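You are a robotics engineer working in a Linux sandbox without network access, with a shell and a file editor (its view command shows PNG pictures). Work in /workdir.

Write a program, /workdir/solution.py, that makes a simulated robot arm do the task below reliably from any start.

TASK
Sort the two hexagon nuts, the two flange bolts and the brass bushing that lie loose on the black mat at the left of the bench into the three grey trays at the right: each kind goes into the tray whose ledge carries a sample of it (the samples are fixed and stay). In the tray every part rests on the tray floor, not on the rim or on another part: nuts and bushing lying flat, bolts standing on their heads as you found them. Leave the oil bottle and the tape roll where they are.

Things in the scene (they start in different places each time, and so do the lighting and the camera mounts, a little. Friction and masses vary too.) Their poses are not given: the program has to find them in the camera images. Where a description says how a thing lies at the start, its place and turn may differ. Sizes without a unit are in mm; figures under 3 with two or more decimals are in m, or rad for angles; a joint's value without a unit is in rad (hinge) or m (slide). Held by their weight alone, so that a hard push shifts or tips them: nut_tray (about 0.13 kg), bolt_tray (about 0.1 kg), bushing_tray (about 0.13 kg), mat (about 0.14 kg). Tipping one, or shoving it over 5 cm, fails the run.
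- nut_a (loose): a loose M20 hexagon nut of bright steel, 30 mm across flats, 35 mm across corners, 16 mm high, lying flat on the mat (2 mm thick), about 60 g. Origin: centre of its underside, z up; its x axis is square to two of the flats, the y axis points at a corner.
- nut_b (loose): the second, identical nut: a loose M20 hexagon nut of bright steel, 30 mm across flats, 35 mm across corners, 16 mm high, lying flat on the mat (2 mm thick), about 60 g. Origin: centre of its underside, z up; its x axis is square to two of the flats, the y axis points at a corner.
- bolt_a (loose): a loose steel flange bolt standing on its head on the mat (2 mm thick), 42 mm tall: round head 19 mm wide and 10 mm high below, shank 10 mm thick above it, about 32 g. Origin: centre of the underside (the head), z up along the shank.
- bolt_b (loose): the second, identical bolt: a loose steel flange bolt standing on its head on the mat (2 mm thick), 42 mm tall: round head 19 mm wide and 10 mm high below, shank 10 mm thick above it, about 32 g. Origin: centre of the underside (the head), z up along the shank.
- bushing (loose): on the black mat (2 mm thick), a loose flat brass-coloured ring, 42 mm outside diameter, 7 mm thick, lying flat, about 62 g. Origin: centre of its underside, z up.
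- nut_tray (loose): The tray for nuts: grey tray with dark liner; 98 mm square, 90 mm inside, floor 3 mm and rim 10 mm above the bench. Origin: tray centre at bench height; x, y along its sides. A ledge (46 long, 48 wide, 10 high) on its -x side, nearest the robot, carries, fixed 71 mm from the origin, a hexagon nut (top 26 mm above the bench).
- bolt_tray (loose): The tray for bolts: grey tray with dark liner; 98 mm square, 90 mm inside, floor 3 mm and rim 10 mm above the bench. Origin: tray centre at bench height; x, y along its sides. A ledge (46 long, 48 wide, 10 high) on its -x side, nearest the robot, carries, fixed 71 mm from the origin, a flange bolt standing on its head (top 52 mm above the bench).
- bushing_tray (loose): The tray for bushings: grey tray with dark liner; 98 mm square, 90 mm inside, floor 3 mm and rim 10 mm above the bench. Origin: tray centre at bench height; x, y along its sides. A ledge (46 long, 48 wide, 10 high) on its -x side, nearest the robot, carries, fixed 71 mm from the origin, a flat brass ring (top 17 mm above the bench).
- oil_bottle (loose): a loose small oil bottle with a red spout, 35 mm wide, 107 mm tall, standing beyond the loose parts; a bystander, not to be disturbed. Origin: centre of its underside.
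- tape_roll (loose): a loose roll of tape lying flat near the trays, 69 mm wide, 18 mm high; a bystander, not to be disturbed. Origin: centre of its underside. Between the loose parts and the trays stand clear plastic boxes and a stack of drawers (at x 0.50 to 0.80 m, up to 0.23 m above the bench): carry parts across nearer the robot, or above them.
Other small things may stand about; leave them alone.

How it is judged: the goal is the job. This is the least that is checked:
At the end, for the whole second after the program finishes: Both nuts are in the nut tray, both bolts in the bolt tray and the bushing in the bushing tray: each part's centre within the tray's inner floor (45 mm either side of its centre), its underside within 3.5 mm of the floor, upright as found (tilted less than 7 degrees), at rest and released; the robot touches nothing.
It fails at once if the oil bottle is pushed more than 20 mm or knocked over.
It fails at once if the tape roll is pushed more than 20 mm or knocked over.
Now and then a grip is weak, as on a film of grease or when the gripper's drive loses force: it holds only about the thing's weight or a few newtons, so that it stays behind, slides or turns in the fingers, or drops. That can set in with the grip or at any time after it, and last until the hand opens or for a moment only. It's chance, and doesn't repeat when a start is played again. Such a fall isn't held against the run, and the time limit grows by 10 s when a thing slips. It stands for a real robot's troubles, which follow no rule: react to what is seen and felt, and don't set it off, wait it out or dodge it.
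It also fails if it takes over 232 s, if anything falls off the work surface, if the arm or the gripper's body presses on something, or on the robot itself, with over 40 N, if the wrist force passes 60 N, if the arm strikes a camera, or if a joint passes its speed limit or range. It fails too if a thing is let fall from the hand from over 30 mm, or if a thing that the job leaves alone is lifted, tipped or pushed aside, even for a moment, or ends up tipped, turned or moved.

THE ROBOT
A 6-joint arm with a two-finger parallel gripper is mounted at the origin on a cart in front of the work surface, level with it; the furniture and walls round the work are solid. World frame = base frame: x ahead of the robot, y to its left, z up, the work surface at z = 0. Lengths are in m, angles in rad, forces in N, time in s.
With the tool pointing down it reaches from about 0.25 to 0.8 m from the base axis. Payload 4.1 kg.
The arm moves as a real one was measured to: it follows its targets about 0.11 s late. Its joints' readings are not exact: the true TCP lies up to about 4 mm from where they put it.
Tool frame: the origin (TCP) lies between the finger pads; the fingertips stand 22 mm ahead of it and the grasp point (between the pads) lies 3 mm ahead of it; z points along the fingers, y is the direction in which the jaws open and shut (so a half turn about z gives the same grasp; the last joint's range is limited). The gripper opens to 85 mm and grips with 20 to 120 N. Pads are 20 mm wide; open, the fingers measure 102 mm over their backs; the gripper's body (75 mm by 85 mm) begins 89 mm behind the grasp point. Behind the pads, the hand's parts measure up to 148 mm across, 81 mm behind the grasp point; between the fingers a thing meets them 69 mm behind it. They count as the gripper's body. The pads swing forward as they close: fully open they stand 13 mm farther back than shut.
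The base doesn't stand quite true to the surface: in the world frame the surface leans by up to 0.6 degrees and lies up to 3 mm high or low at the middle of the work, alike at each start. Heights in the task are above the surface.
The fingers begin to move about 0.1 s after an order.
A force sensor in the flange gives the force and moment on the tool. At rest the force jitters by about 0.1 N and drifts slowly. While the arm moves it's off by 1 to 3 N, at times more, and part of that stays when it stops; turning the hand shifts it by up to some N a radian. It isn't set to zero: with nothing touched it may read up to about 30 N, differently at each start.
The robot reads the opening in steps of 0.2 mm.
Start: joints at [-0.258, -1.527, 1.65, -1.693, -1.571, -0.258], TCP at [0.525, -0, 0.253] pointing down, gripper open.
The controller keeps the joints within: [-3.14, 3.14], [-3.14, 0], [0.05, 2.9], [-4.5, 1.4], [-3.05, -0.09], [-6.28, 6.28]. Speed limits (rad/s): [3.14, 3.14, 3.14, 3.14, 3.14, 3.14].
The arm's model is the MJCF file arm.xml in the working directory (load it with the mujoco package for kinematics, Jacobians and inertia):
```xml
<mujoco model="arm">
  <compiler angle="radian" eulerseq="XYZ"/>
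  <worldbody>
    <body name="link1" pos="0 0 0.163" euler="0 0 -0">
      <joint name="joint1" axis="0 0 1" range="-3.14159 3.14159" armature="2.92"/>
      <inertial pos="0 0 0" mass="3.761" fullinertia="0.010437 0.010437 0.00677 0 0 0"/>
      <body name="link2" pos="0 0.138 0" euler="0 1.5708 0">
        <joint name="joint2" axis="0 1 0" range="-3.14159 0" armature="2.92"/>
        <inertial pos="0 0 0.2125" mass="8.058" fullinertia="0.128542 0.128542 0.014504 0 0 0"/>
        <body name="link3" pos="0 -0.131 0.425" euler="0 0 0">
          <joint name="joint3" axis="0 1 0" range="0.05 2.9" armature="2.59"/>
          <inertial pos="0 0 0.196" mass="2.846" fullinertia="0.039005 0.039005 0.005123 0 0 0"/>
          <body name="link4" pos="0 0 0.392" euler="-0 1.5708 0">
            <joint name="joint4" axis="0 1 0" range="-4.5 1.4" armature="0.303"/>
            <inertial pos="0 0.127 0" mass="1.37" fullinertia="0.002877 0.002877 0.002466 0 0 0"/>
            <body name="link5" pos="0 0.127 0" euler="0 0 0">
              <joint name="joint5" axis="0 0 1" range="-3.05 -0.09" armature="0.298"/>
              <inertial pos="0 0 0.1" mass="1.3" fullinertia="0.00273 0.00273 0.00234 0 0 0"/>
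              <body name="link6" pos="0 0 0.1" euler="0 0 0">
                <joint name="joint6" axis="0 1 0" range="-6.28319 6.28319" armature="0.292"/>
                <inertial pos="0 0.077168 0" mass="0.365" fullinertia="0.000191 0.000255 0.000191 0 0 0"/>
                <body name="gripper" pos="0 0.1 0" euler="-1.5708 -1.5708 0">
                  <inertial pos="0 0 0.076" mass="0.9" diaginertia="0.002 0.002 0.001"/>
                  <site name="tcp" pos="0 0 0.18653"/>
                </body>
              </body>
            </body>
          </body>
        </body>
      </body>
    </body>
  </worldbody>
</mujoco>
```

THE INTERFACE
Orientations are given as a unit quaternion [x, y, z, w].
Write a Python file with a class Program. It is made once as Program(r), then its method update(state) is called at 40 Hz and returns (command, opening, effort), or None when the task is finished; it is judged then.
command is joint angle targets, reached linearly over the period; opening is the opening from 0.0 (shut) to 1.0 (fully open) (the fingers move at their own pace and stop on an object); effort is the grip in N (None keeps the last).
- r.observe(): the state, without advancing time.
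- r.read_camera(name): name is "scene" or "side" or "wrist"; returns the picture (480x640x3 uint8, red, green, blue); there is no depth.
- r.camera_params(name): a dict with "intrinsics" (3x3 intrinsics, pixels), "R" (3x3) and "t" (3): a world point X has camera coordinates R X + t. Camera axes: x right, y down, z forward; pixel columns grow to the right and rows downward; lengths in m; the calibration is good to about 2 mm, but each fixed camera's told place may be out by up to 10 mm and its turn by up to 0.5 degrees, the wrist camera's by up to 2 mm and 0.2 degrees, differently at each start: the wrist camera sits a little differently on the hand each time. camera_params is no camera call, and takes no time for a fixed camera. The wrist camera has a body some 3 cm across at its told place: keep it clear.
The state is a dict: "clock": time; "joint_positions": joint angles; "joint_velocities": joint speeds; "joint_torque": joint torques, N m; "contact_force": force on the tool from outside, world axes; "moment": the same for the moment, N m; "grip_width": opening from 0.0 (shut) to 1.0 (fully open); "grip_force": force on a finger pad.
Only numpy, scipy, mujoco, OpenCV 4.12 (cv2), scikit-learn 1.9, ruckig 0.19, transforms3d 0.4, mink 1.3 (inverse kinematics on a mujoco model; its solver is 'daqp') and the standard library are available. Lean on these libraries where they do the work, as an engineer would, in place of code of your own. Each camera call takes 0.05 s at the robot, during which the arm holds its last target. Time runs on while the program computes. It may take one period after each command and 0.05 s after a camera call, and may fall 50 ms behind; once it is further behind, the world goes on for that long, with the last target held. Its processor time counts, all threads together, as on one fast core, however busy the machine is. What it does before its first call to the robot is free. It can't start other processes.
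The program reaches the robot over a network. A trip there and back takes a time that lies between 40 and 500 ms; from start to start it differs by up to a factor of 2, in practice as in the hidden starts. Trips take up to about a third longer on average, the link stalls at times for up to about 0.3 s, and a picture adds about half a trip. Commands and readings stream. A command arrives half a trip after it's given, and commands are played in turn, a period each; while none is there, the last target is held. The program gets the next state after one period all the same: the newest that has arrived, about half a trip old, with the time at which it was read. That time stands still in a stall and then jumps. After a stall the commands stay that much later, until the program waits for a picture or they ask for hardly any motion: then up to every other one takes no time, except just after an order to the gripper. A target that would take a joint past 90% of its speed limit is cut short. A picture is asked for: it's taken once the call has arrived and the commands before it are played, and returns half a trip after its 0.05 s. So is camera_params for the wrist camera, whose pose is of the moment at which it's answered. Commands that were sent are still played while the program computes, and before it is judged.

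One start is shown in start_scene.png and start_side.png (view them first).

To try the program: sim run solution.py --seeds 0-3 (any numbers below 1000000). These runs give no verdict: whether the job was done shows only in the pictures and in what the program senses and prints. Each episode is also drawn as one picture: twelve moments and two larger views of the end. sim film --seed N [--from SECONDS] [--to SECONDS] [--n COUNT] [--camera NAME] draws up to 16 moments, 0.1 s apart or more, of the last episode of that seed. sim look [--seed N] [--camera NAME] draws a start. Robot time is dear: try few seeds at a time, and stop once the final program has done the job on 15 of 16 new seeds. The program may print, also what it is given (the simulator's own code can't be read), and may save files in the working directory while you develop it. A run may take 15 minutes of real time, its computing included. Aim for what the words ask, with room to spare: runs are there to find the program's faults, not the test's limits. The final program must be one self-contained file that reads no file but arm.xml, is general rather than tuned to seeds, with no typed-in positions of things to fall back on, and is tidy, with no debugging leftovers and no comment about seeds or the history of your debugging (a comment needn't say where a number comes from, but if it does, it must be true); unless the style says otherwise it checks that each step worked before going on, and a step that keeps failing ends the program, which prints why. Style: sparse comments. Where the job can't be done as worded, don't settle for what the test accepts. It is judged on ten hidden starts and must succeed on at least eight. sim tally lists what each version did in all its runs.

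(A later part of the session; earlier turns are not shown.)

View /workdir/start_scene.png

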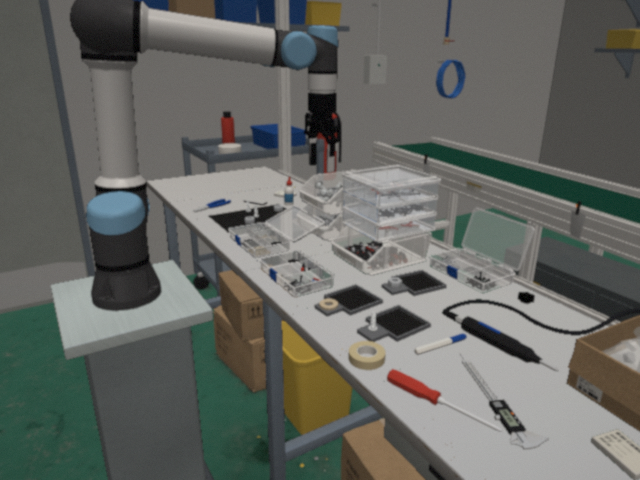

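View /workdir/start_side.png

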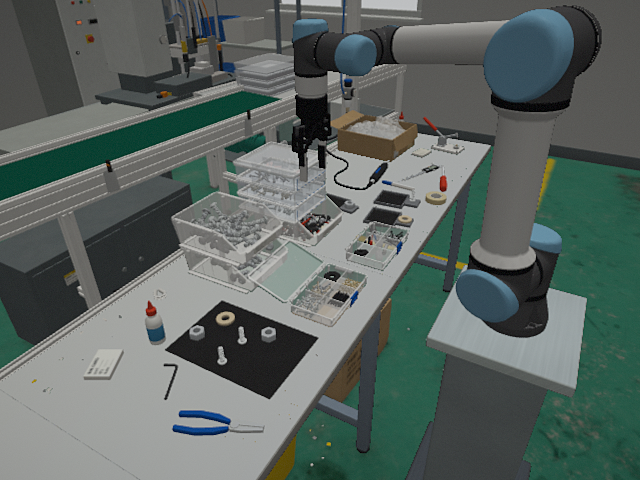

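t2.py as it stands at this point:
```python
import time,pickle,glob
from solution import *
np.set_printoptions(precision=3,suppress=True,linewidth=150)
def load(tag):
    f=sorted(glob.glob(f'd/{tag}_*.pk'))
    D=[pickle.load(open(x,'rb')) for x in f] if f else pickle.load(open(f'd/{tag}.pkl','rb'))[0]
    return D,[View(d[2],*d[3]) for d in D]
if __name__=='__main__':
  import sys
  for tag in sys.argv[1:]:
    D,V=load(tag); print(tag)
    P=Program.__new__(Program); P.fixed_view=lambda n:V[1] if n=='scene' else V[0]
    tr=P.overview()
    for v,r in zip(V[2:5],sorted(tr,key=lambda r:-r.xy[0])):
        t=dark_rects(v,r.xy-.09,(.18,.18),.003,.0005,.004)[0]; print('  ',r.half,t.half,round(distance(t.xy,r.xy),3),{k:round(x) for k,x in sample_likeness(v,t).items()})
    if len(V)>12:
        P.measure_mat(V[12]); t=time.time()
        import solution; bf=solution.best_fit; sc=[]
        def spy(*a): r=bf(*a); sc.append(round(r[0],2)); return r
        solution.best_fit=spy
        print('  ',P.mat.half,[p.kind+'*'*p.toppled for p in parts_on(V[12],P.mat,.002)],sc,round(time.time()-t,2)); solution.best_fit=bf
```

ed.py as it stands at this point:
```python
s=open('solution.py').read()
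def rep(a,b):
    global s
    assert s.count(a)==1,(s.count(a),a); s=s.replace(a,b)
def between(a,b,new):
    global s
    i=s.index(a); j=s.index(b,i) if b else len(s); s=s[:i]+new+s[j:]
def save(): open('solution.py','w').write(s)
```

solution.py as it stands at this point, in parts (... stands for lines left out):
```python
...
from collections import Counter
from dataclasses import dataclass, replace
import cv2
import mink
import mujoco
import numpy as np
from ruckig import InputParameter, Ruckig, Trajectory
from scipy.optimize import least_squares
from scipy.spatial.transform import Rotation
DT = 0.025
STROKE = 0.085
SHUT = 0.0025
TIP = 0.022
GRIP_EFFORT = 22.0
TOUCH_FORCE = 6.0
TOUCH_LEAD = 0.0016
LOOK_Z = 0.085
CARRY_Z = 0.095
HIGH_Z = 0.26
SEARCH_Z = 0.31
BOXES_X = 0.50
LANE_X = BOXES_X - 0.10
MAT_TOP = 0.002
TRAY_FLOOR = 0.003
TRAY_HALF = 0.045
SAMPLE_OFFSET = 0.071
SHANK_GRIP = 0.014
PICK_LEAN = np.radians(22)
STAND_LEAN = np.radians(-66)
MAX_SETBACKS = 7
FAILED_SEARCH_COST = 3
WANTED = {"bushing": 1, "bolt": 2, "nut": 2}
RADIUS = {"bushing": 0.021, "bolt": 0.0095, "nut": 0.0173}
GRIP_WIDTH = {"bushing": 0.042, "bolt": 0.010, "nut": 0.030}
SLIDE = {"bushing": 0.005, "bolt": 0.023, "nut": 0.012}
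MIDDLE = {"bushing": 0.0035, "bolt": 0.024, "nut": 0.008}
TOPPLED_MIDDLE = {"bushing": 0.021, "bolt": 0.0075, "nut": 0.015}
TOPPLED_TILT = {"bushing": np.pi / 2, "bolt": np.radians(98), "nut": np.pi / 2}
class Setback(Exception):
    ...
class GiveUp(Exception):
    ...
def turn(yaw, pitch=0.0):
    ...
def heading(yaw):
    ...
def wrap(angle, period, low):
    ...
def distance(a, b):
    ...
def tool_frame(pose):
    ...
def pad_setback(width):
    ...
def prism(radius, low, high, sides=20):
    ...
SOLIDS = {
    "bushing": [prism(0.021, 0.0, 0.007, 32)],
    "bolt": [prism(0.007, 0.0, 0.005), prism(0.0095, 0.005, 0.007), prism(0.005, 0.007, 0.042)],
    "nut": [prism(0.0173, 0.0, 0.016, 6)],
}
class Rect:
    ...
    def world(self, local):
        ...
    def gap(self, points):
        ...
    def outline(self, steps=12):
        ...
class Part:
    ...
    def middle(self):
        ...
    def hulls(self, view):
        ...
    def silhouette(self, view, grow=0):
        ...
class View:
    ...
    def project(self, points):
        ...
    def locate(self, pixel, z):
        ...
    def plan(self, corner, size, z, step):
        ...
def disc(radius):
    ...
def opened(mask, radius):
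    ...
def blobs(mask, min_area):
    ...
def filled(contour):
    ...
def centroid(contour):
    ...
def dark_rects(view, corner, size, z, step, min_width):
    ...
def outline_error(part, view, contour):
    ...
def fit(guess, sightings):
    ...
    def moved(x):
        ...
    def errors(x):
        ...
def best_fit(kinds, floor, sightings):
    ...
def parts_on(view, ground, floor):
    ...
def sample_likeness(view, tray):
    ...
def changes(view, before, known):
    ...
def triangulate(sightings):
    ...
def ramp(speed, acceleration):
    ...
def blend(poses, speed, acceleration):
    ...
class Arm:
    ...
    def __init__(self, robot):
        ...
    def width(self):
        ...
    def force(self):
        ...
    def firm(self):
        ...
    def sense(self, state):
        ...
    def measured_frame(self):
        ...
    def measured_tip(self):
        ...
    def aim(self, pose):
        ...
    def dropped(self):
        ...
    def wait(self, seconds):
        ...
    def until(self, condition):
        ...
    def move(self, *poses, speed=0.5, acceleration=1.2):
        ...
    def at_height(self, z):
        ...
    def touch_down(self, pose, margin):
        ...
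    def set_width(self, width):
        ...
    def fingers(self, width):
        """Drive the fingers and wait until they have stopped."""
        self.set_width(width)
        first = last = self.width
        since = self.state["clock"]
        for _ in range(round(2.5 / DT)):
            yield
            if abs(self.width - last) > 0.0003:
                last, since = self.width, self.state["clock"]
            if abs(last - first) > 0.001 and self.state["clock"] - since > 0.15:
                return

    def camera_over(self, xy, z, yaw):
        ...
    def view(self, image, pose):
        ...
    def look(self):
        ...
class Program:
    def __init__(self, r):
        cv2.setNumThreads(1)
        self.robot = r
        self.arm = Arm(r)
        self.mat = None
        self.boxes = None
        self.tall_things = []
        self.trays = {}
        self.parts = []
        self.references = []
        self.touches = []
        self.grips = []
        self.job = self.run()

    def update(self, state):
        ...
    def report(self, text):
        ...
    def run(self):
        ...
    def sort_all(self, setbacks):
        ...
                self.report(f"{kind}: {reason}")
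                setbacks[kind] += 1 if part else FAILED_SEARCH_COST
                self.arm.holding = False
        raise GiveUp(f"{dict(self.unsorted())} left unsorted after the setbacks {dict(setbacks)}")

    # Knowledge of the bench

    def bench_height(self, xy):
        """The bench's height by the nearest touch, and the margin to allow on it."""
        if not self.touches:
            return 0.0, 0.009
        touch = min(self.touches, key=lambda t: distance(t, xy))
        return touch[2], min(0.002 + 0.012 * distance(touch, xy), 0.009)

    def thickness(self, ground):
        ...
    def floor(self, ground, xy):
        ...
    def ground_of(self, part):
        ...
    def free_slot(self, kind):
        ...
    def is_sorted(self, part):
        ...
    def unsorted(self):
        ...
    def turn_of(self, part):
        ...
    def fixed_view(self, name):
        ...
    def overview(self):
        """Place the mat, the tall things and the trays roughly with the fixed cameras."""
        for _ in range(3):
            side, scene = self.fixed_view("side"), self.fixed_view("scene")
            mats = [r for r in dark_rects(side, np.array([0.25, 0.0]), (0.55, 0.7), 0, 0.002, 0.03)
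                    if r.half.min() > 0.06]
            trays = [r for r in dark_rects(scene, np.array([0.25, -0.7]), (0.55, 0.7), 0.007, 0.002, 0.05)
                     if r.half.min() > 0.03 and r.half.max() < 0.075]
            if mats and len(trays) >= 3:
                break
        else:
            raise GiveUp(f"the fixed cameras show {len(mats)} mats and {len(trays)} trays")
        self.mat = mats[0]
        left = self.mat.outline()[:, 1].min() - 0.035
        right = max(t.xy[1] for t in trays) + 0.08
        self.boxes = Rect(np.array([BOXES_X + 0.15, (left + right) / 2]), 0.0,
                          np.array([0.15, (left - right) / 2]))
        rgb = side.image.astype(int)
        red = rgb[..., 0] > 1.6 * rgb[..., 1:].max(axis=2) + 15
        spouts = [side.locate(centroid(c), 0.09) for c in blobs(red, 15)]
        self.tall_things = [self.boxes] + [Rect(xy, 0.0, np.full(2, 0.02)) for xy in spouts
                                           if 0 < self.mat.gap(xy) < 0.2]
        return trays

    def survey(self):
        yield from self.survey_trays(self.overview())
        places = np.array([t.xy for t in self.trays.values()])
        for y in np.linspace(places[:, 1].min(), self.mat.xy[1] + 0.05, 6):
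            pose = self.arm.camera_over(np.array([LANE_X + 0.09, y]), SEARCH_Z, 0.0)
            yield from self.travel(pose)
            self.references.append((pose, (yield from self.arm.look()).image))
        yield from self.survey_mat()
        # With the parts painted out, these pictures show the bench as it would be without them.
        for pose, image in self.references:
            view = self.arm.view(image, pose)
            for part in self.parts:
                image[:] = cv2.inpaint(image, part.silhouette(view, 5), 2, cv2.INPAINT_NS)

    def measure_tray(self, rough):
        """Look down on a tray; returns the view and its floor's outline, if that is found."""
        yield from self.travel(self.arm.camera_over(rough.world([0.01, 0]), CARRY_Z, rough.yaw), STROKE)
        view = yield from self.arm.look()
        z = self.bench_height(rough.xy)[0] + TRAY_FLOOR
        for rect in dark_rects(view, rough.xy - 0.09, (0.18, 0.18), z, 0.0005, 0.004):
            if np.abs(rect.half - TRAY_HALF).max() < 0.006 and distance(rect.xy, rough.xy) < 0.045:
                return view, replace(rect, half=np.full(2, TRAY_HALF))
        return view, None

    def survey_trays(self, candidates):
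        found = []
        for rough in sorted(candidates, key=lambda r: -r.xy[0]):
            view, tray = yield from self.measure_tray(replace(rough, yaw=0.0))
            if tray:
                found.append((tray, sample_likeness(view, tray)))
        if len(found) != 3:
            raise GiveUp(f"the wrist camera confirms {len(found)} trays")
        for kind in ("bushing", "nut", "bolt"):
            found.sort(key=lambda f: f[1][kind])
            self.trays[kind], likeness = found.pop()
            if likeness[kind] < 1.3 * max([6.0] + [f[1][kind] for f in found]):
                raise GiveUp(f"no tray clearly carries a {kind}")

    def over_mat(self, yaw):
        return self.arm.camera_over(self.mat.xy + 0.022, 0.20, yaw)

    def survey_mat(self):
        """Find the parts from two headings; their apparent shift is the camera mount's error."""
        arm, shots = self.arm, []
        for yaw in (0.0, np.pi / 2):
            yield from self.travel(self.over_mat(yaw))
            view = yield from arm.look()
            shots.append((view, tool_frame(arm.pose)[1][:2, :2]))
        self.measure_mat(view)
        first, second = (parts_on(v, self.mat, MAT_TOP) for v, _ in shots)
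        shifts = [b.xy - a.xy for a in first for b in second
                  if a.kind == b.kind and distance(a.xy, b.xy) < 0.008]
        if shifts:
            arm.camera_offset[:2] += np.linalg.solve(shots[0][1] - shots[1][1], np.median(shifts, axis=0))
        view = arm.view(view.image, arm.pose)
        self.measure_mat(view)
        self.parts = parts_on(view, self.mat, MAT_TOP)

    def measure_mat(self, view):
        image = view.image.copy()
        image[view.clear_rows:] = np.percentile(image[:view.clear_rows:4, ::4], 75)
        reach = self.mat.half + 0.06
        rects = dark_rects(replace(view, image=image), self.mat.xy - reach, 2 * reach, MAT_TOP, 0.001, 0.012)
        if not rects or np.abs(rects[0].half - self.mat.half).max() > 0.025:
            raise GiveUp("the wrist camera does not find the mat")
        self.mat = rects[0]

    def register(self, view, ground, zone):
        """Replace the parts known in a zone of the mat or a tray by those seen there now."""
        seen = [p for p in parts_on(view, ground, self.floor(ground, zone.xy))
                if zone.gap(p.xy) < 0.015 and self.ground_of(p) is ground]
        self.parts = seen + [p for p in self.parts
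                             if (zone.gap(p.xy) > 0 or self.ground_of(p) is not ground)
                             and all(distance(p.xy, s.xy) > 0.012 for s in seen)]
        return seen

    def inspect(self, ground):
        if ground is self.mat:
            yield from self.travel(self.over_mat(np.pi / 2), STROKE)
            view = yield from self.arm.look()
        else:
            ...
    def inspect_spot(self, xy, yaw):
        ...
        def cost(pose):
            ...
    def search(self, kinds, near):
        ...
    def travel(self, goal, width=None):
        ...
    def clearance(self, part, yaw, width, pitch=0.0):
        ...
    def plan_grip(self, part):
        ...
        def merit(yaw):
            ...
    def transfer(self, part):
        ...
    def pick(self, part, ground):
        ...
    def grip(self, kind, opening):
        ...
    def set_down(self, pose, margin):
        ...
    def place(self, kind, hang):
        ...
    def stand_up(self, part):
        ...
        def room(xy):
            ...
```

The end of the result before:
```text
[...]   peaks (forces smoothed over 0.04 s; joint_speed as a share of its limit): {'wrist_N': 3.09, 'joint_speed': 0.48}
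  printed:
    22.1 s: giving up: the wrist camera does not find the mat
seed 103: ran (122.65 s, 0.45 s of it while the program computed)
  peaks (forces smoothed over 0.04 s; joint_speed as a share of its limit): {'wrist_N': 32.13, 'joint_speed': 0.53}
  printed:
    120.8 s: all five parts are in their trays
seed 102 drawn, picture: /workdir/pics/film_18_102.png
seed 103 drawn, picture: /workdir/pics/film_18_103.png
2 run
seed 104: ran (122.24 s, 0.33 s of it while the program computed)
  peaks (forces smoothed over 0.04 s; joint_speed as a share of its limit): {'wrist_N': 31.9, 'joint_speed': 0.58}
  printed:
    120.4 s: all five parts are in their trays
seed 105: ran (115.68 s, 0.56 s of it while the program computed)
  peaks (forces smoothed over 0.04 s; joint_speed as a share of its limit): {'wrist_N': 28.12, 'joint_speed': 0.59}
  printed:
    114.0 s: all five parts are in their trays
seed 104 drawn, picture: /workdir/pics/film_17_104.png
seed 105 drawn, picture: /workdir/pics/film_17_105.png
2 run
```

```bash
cd /workdir; cat solution.py hook.py > dev.py; sim run dev.py --seeds 102 | tee a.txt; T=$(grep -o 'tag [0-9]*' a.txt | cut -c5-); cat > t5.py <<E
from t2 import *
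D,V=load($T)
P=Program.__new__(Program); P.fixed_view=lambda n:V[1] if n=='scene' else V[0]
P.overview();print(P.mat)
import solution; d=solution.dark_rects
def s(*a): r=d(*a); print(r); return r
solution.dark_rects=s
cv2.imwrite('m.png',np.hstack([V[i].image[...,::-1] for i in (0,11,12)]))
P.measure_mat(V[12])
E
python3 t5.py
```

View /workdir/m.png

```text
seed 102: ran (24.4 s, 0.21 s of it while the program computed)
  peaks (forces smoothed over 0.04 s; joint_speed as a share of its limit): {'wrist_N': 3.09, 'joint_speed': 0.48}
  printed:
    tag 11249 [ 0.0732 -0.0083 -0.1658]
    22.1 s: giving up: the wrist camera does not find the mat
    []
seed 102 drawn, picture: /workdir/pics/film_21_102.png
1 run
Rect(xy=array([0.493, 0.36 ]), yaw=np.float64(0.0), half=array([0.133, 0.094]))
[Rect(xy=array([0.489, 0.398]), yaw=np.float64(0.0), half=array([0.133, 0.115]))]
```

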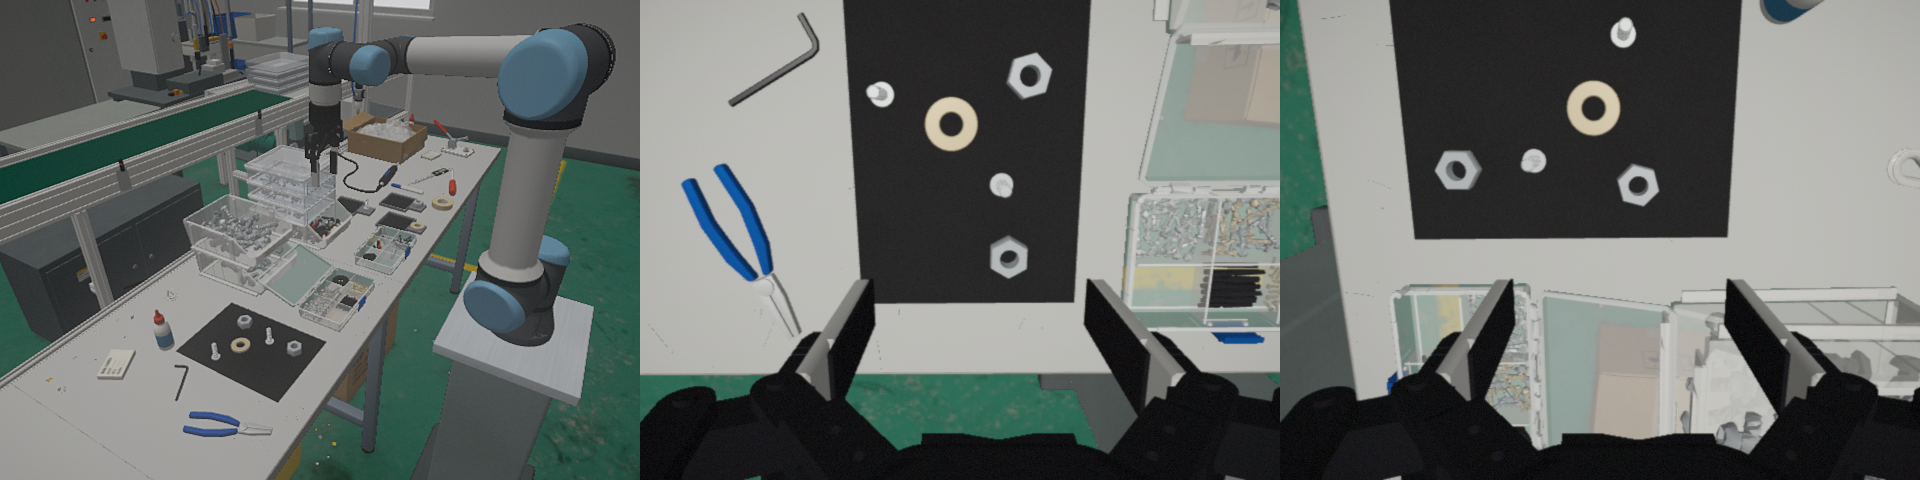

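```bash
cd /workdir; cat > e8.py <<'E'
from ed import *
between("        left = self.mat.outline()","        rgb = side","        self.mark_boxes(trays)\n")
between("        self.tall_things = [self.boxes] +","    def survey(self)",'''        self.bottles = [Rect(xy, 0.0, np.full(2, 0.02)) for xy in spouts if 0 < self.mat.gap(xy) < 0.2]
        return trays

    def mark_boxes(self, trays):
        """The tall boxes fill the space between the mat and the trays."""
        left = self.mat.outline()[:, 1].min() - 0.035
        right = max(t.xy[1] for t in trays) + 0.08
        self.boxes = Rect(np.array([BOXES_X + 0.15, (left + right) / 2]), 0.0,
                          np.array([0.15, (left - right) / 2]))

''')
rep("        self.tall_things = []\n","        self.bottles = []\n")
rep("    def bench_height(self","""    @property
    def tall_things(self):
        return [self.boxes, *self.bottles]

    def bench_height(self""")
between("    def measure_tray(","    def survey_trays",'''    def measure_tray(self, rough):
        """Look down on a tray; returns the view and its floor's outline, if that is found."""
        xy = rough.xy
        for _ in range(2):
            pose = self.arm.camera_over(xy + 0.01 * heading(rough.yaw), CARRY_Z, rough.yaw)
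            yield from self.travel(pose, STROKE)
            view = yield from self.arm.look()
            rects = dark_rects(view, xy - 0.09, (0.18, 0.18), self.floor(rough, xy), 0.0005, 0.004)
            rects = [r for r in rects if distance(r.xy, rough.xy) < 0.06]
            if not rects:
                continue
            if np.abs(rects[0].half - TRAY_HALF).max() < 0.005:
                return view, replace(rects[0], half=np.full(2, TRAY_HALF))
            xy = rects[0].xy
        return view, None

''')
between("    def over_mat(","    def register(",'''    def over_mat(self, yaw):
        return self.arm.camera_over(self.mat.xy + 0.026 * heading(yaw), 0.21, yaw)

    def survey_mat(self):
        """Find the parts from two headings; their apparent shift is the camera mount's error."""
        arm, rough, shots = self.arm, self.mat.xy.copy(), []
        for yaw in (0.0, np.pi / 2):
            yield from self.travel(self.over_mat(yaw))
            view = yield from arm.look()
            self.measure_mat(view)
            shots.append((view, arm.pose))
        first, second = (parts_on(view, self.mat, MAT_TOP) for view, _ in shots)
        shifts = [b.xy - a.xy for a in first for b in second
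                  if a.kind == b.kind and distance(a.xy, b.xy) < 0.008]
        if shifts:
            before, after = (tool_frame(pose)[1][:2, :2] for _, pose in shots)
            arm.camera_offset[:2] += np.linalg.solve(before - after, np.median(shifts, axis=0))
        for shot, pose in shots:
            view = arm.view(shot.image, pose)
            self.measure_mat(view)
        self.parts = parts_on(view, self.mat, MAT_TOP)
        self.mark_boxes(self.trays.values())
        for bottle in self.bottles:
            bottle.xy += self.mat.xy - rough

    def measure_mat(self, view):
        """Refine the mat's place and size along the picture's width, where it is seen whole."""
        axis = int(np.abs(view.rot[0, :2]).argmax())
        image = view.image.copy()
        image[view.clear_rows:] = np.percentile(image[:view.clear_rows:4, ::4], 75)
        reach = self.mat.half + 0.06
        rects = dark_rects(replace(view, image=image), self.mat.xy - reach, 2 * reach, MAT_TOP, 0.001, 0.012)
        if not rects or abs(rects[0].half[axis] - self.mat.half[axis]) > 0.025:
            raise GiveUp("the wrist camera does not find the mat")
        self.mat.xy[axis], self.mat.half[axis] = rects[0].xy[axis], rects[0].half[axis]
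        self.mat.yaw = rects[0].yaw

''')
rep("""            if abs(last - first) > 0.001 and self.state["clock"] - since > 0.15:
""","""            blocked = first - last > 0.001 and self.state["grip_force"] > 0.5
            if (blocked or abs(last - width) < 0.001) and self.state["clock"] - since > 0.15:
""")
save()
E
python3 e8.py; cat > t6.py <<'E'
from t2 import *
for tag in sorted({f[2:].split('_')[0] for f in glob.glob('d/*_012.pk')}):
    D,V=load(tag)
    P=Program.__new__(Program); P.fixed_view=lambda n:V[1] if n=='scene' else V[0]
    P.overview(); r=P.mat.xy.copy(); P.measure_mat(V[11]);P.measure_mat(V[12])
    print(tag,r,P.mat.xy,P.mat.half,round(P.mat.yaw,3),[b.xy+P.mat.xy-r for b in P.bottles],len(parts_on(V[12],P.mat,.002)))
E
python3 t6.py; (sim run solution.py --seeds 102 > a.txt 2>&1 &  sim run solution.py --seeds 200-201 > b.txt 2>&1 & sim run solution.py --seeds 202-203 > c.txt 2>&1; wait); cat a.txt b.txt c.txt
```

```text
11249 [0.493 0.36 ] [0.489 0.376] [0.133 0.093] 0.0 [array([0.647, 0.481])] 5
12750 [0.487 0.375] [0.488 0.378] [0.133 0.093] 0.007 [array([0.669, 0.431])] 5
2467 [0.49  0.375] [0.489 0.376] [0.133 0.093] 0.006 [array([0.684, 0.407])] 5
2745 [0.486 0.37 ] [0.49  0.375] [0.134 0.094] 0.006 [array([0.658, 0.46 ])] 5
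3647 [0.488 0.387] [0.487 0.379] [0.133 0.093] 0.0 [array([0.665, 0.432])] 5
422 [0.499 0.385] [0.49  0.376] [0.133 0.094] 0.005 [array([0.681, 0.405])] 5
4459 [0.495 0.377] [0.488 0.377] [0.134 0.094] 0.0 [array([0.665, 0.416])] 5
5113 [0.496 0.368] [0.488 0.377] [0.134 0.094] 0.006 [array([0.677, 0.424])] 5
8460 [0.507 0.371] [0.49  0.375] [0.133 0.093] 0.006 [array([0.658, 0.474])] 5
seed 102: ran (134.23 s, 0.4 s of it while the program computed)
  peaks (forces smoothed over 0.04 s; joint_speed as a share of its limit): {'wrist_N': 34.03, 'joint_speed': 0.5}
  printed:
    112.8 s: nut: the grip is weak
    132.2 s: all five parts are in their trays
seed 102 drawn, picture: /workdir/pics/film_23_102.png
1 run
seed 200: ran (119.42 s, 0.49 s of it while the program computed)
  peaks (forces smoothed over 0.04 s; joint_speed as a share of its limit): {'wrist_N': 31.88, 'joint_speed': 0.48}
  printed:
    44.1 s: bolt: the grip is weak
    117.7 s: all five parts are in their trays
seed 201: ran (119.06 s, 1.15 s of it while the program computed)
  peaks (forces smoothed over 0.04 s; joint_speed as a share of its limit): {'wrist_N': 32.35, 'joint_speed': 0.51}
  printed:
    117.3 s: all five parts are in their trays
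seed 200 drawn, picture: /workdir/pics/film_26_200.png
seed 201 drawn, picture: /workdir/pics/film_26_201.png
2 run
seed 202: ran (117.32 s, 0.53 s of it while the program computed)
  peaks (forces smoothed over 0.04 s; joint_speed as a share of its limit): {'wrist_N': 28.67, 'joint_speed': 0.51}
  printed:
    115.6 s: all five parts are in their trays
seed 203: ran (140.86 s, 0.91 s of it while the program computed)
  peaks (forces smoothed over 0.04 s; joint_speed as a share of its limit): {'wrist_N': 23.86, 'joint_speed': 0.63}
  printed:
    31.9 s: bushing: it slipped out of the fingers
    41.3 s: bushing: the grip is weak
    139.0 s: all five parts are in their trays
seed 202 drawn, picture: /workdir/pics/film_24_202.png
seed 203 drawn, picture: /workdir/pics/film_24_203.png
2 run
```

```bash
cd /workdir; for s in 204 210; do (sim run solution.py --seeds $s-$((s+1)) > a.txt 2>&1 &  sim run solution.py --seeds $((s+2))-$((s+3)) > b.txt 2>&1 & sim run solution.py --seeds $((s+4))-$((s+5)) > c.txt 2>&1; wait); cat a.txt b.txt c.txt | grep -v "drawn\|printed:" | sed 's/(forces.*limit)//'; done
python3 -c "
import cv2,glob,numpy as np
for k,r in enumerate((range(200,208),range(208,216))):
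    a=[cv2.putText(cv2.resize(cv2.imread(glob.glob(f'pics/film_*_{s}.png')[0])[675:],None,fx=.8,fy=.8),str(s),(5,50),0,1,(0,0,255),2) for s in r]
    cv2.imwrite(f'end{k}.png',np.vstack([np.hstack(a[i:i+2]) for i in range(0,8,2)]))"
```

View /workdir/end0.png

View /workdir/end1.png

```text
seed 204: ran (113.79 s, 0.43 s of it while the program computed)
  peaks : {'wrist_N': 26.56, 'joint_speed': 0.54}
    59.1 s: bolt: the grip is weak
    112.1 s: all five parts are in their trays
seed 205: ran (8.92 s)
  peaks : {'wrist_N': 4.44, 'joint_speed': 0.4}
    7.2 s: giving up: the wrist camera confirms 2 trays
2 run
seed 206: ran (110.26 s, 0.39 s of it while the program computed)
  peaks : {'wrist_N': 28.88, 'joint_speed': 0.61}
    108.5 s: all five parts are in their trays
seed 207: ran (128.89 s, 0.38 s of it while the program computed)
  peaks : {'wrist_N': 29.01, 'joint_speed': 0.58}
    127.0 s: all five parts are in their trays
2 run
seed 208: ran (132.5 s, 0.48 s of it while the program computed)
  peaks : {'wrist_N': 29.43, 'joint_speed': 0.69}
    68.7 s: bolt: the grip is weak
    130.4 s: all five parts are in their trays
seed 209: ran (131.98 s, 0.47 s of it while the program computed)
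  peaks : {'wrist_N': 33.72, 'joint_speed': 0.46}
    110.5 s: nut: the grip is weak
    130.0 s: all five parts are in their trays
2 run
seed 210: ran (127.71 s, 0.57 s of it while the program computed)
  peaks : {'wrist_N': 35.65, 'joint_speed': 0.61}
    125.8 s: all five parts are in their trays
seed 211: ran (128.14 s, 0.34 s of it while the program computed)
  peaks : {'wrist_N': 35.12, 'joint_speed': 0.51}
    29.6 s: bushing: the grip is weak
    126.3 s: all five parts are in their trays
2 run
seed 212: ran (127.8 s, 0.65 s of it while the program computed)
  peaks : {'wrist_N': 36.41, 'joint_speed': 0.78}
    125.9 s: all five parts are in their trays
seed 213: ran (125.12 s, 0.38 s of it while the program computed)
  peaks : {'wrist_N': 31.19, 'joint_speed': 0.54}
    123.2 s: all five parts are in their trays
2 run
seed 214: ran (117.37 s, 0.34 s of it while the program computed)
  peaks : {'wrist_N': 22.63, 'joint_speed': 0.62}
    115.6 s: all five parts are in their trays
seed 215: ran (125.87 s, 0.49 s of it while the program computed)
  peaks : {'wrist_N': 29.16, 'joint_speed': 0.66}
    47.5 s: bolt: the grip is weak
    124.0 s: all five parts are in their trays
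2 run
```

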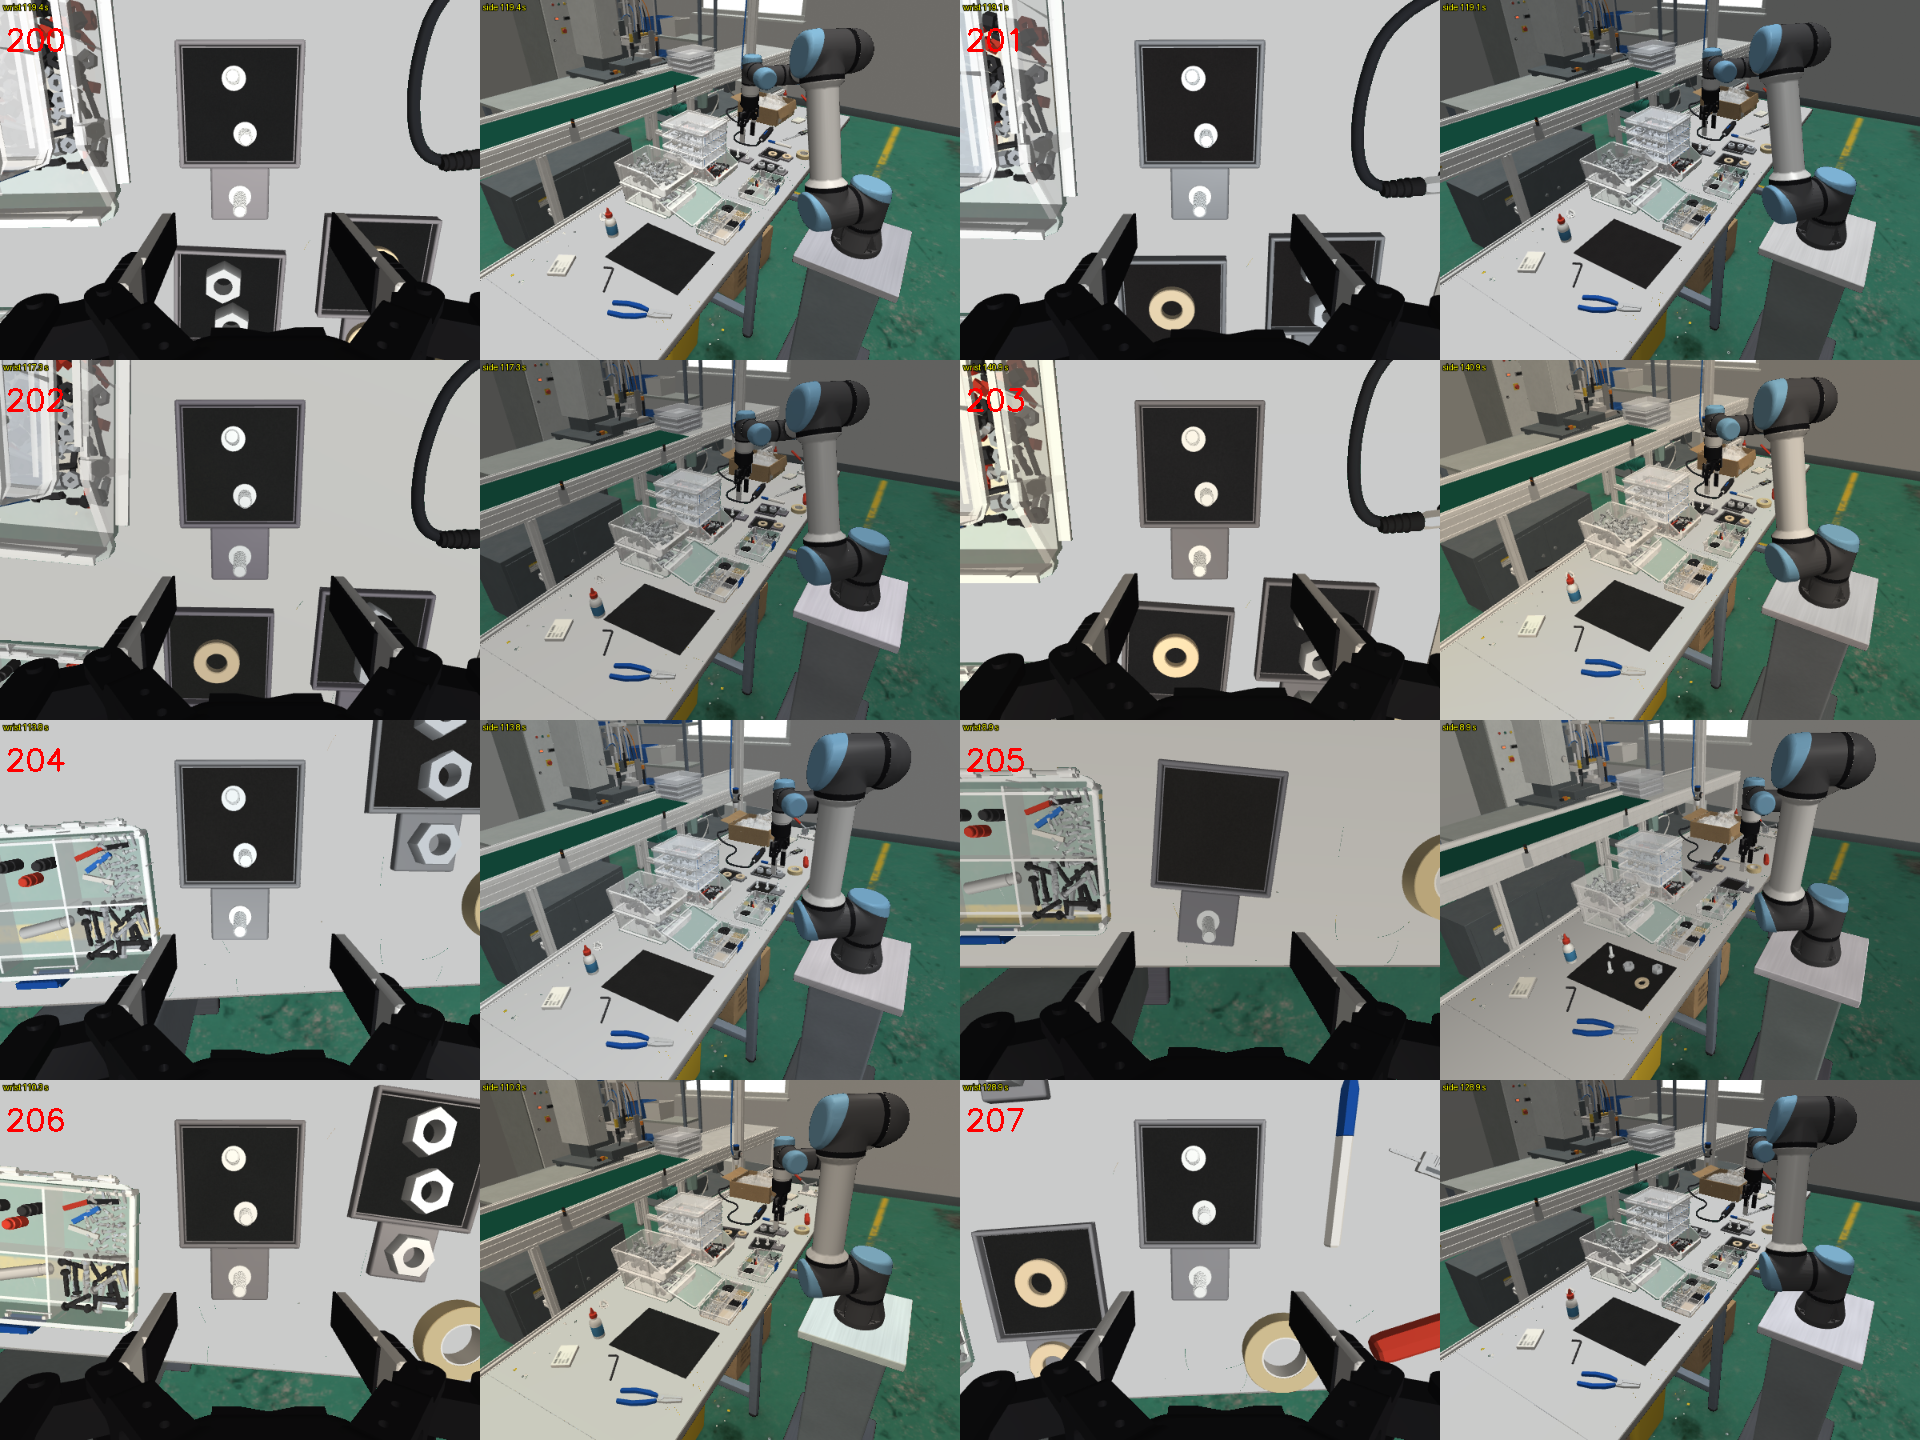

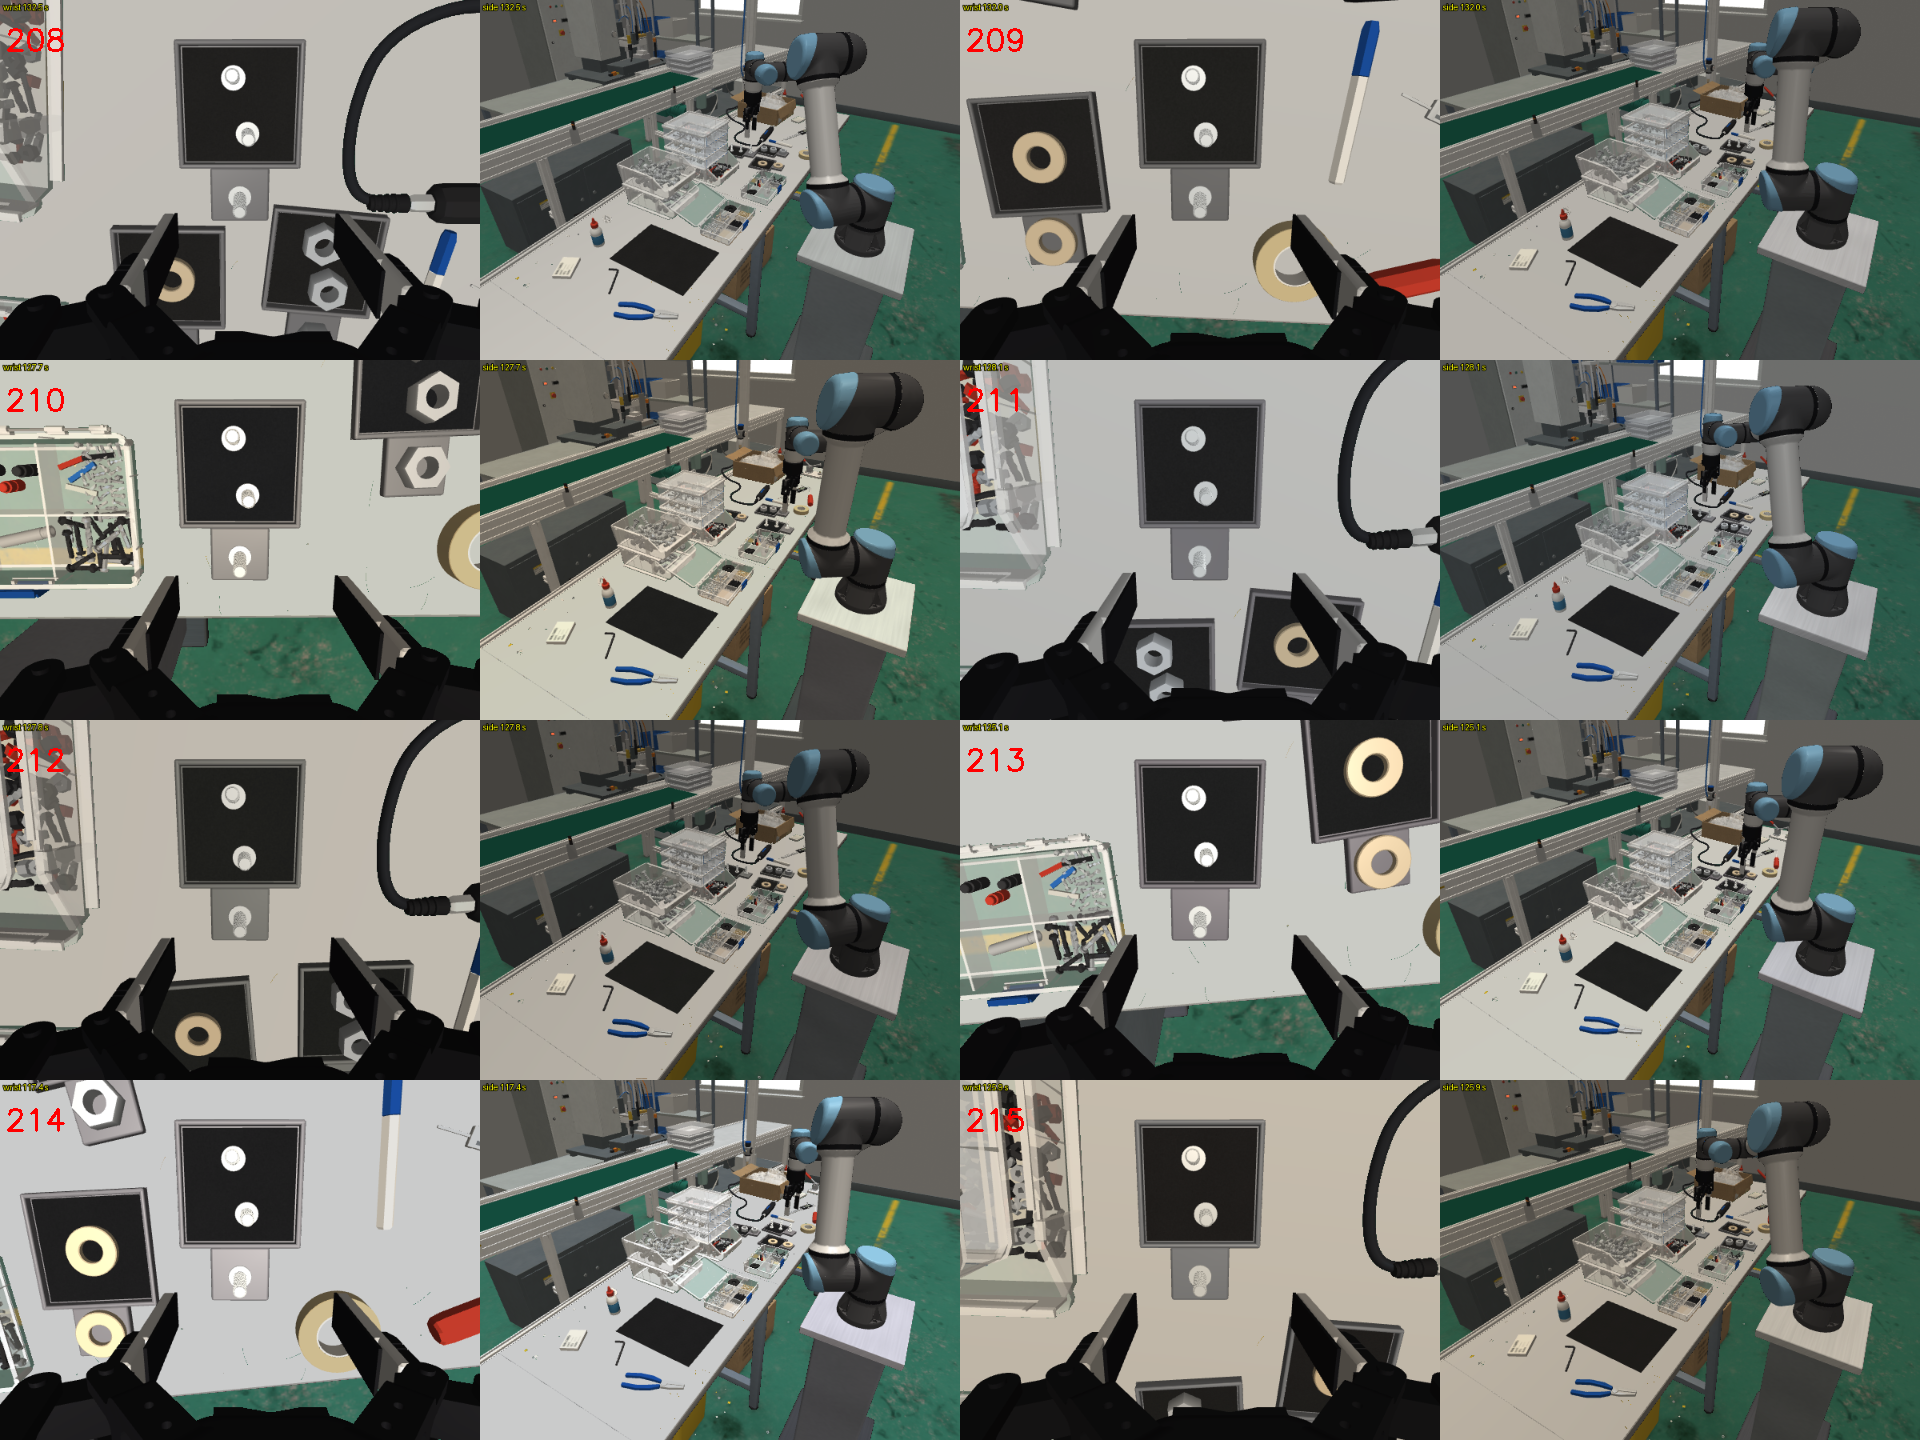

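```bash
cd /workdir; sim film --seed 205 --from 2.5 --to 7.5 --n 6 --camera wrist | tee a.txt; cp $(grep -o '/workdir.*png' a.txt) m.png; sim tally
```

View /workdir/m.png

```text
picture: /workdir/pics/part_4_205.png
versions 1-1: 1 runs
version 2, p1.py: 1 runs, on seeds 0; peak wrist force 20 N, highest fall 0 mm, largest shift of a thing to be left alone 0 mm
version 3, dev.py: 2 runs, on seeds 0-1; peak wrist force 36 N, highest fall 0 mm, largest shift of a thing to be left alone 0 mm
version 4, dev.py: 1 runs, on seeds 2; peak wrist force 24 N, highest fall 0 mm, largest shift of a thing to be left alone 0 mm
version 5, dev2.py: 1 runs, on seeds 3; peak wrist force 33 N, highest fall 44 mm, largest shift of a thing to be left alone 0 mm
version 6, dev3.py: 1 runs, on seeds 5; peak wrist force 4 N, highest fall 0 mm, largest shift of a thing to be left alone 0 mm
version 7, dev2.py: 1 runs, on seeds 4; peak wrist force 29 N, highest fall 36 mm, largest shift of a thing to be left alone 0 mm
version 8, dev2.py: 1 runs, on seeds 4; peak wrist force 30 N, highest fall 50 mm, largest shift of a thing to be left alone 0 mm
version 9, dev3.py: 1 runs, on seeds 5; peak wrist force 28 N, highest fall 58 mm, largest shift of a thing to be left alone 0 mm
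version 10, dev.py: 4 runs, on seeds 10-13; peak wrist force 34 N, highest fall 0 mm, largest shift of a thing to be left alone 0 mm
version 11, solution.py: 6 runs, on seeds 100-105; peak wrist force 32 N, highest fall 0 mm, largest shift of a thing to be left alone 0 mm
version 12, dev.py: 1 runs, on seeds 102; peak wrist force 3 N, highest fall 0 mm, largest shift of a thing to be left alone 0 mm
version 13, solution.py as it stands: 17 runs, on seeds 102,200-215; peak wrist force 36 N, highest fall 2 mm, largest shift of a thing to be left alone 0 mm
```

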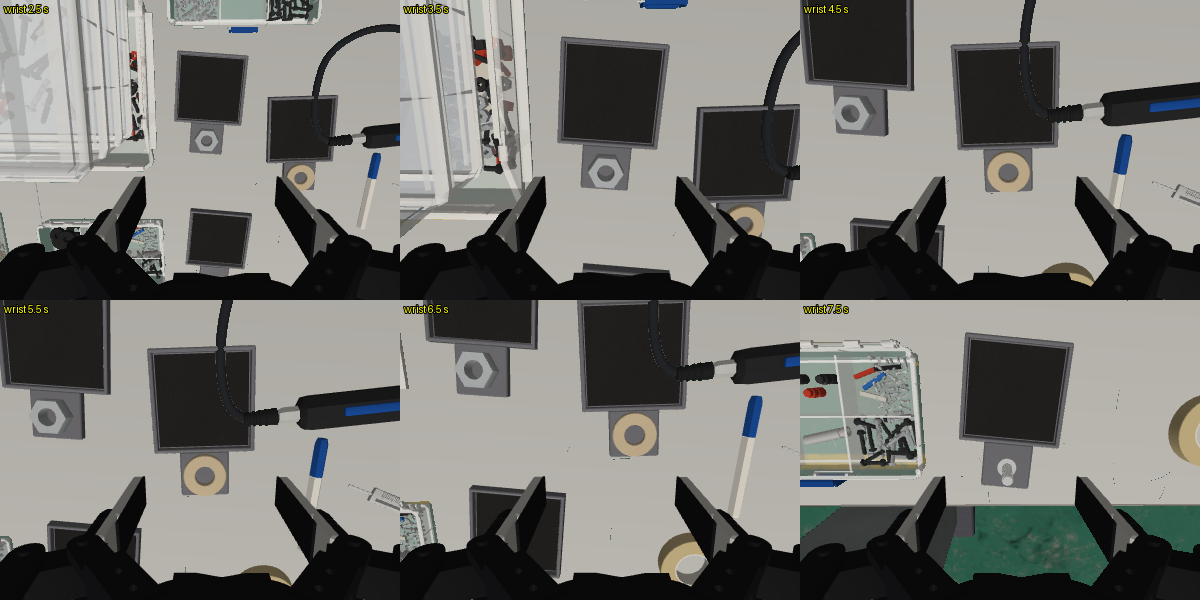

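```bash
cd /workdir; rm -rf d __pycache__ a.txt b.txt c.txt base.py dev*.py drop.py e[0-9].py ed.py hook.py mont.py o.py p0* p1.py t[0-9].py m.png m2.png end?.png; ls; sim tally | tail -1; grep -n -i "seed\|pickle\|imwrite\|open(" solution.py
```

```text
arm.xml
pics
solution.py
start_scene.png
start_side.png
version 13, solution.py as it stands: 17 runs, on seeds 102,200-215; peak wrist force 36 N, highest fall 2 mm, largest shift of a thing to be left alone 0 mm
```

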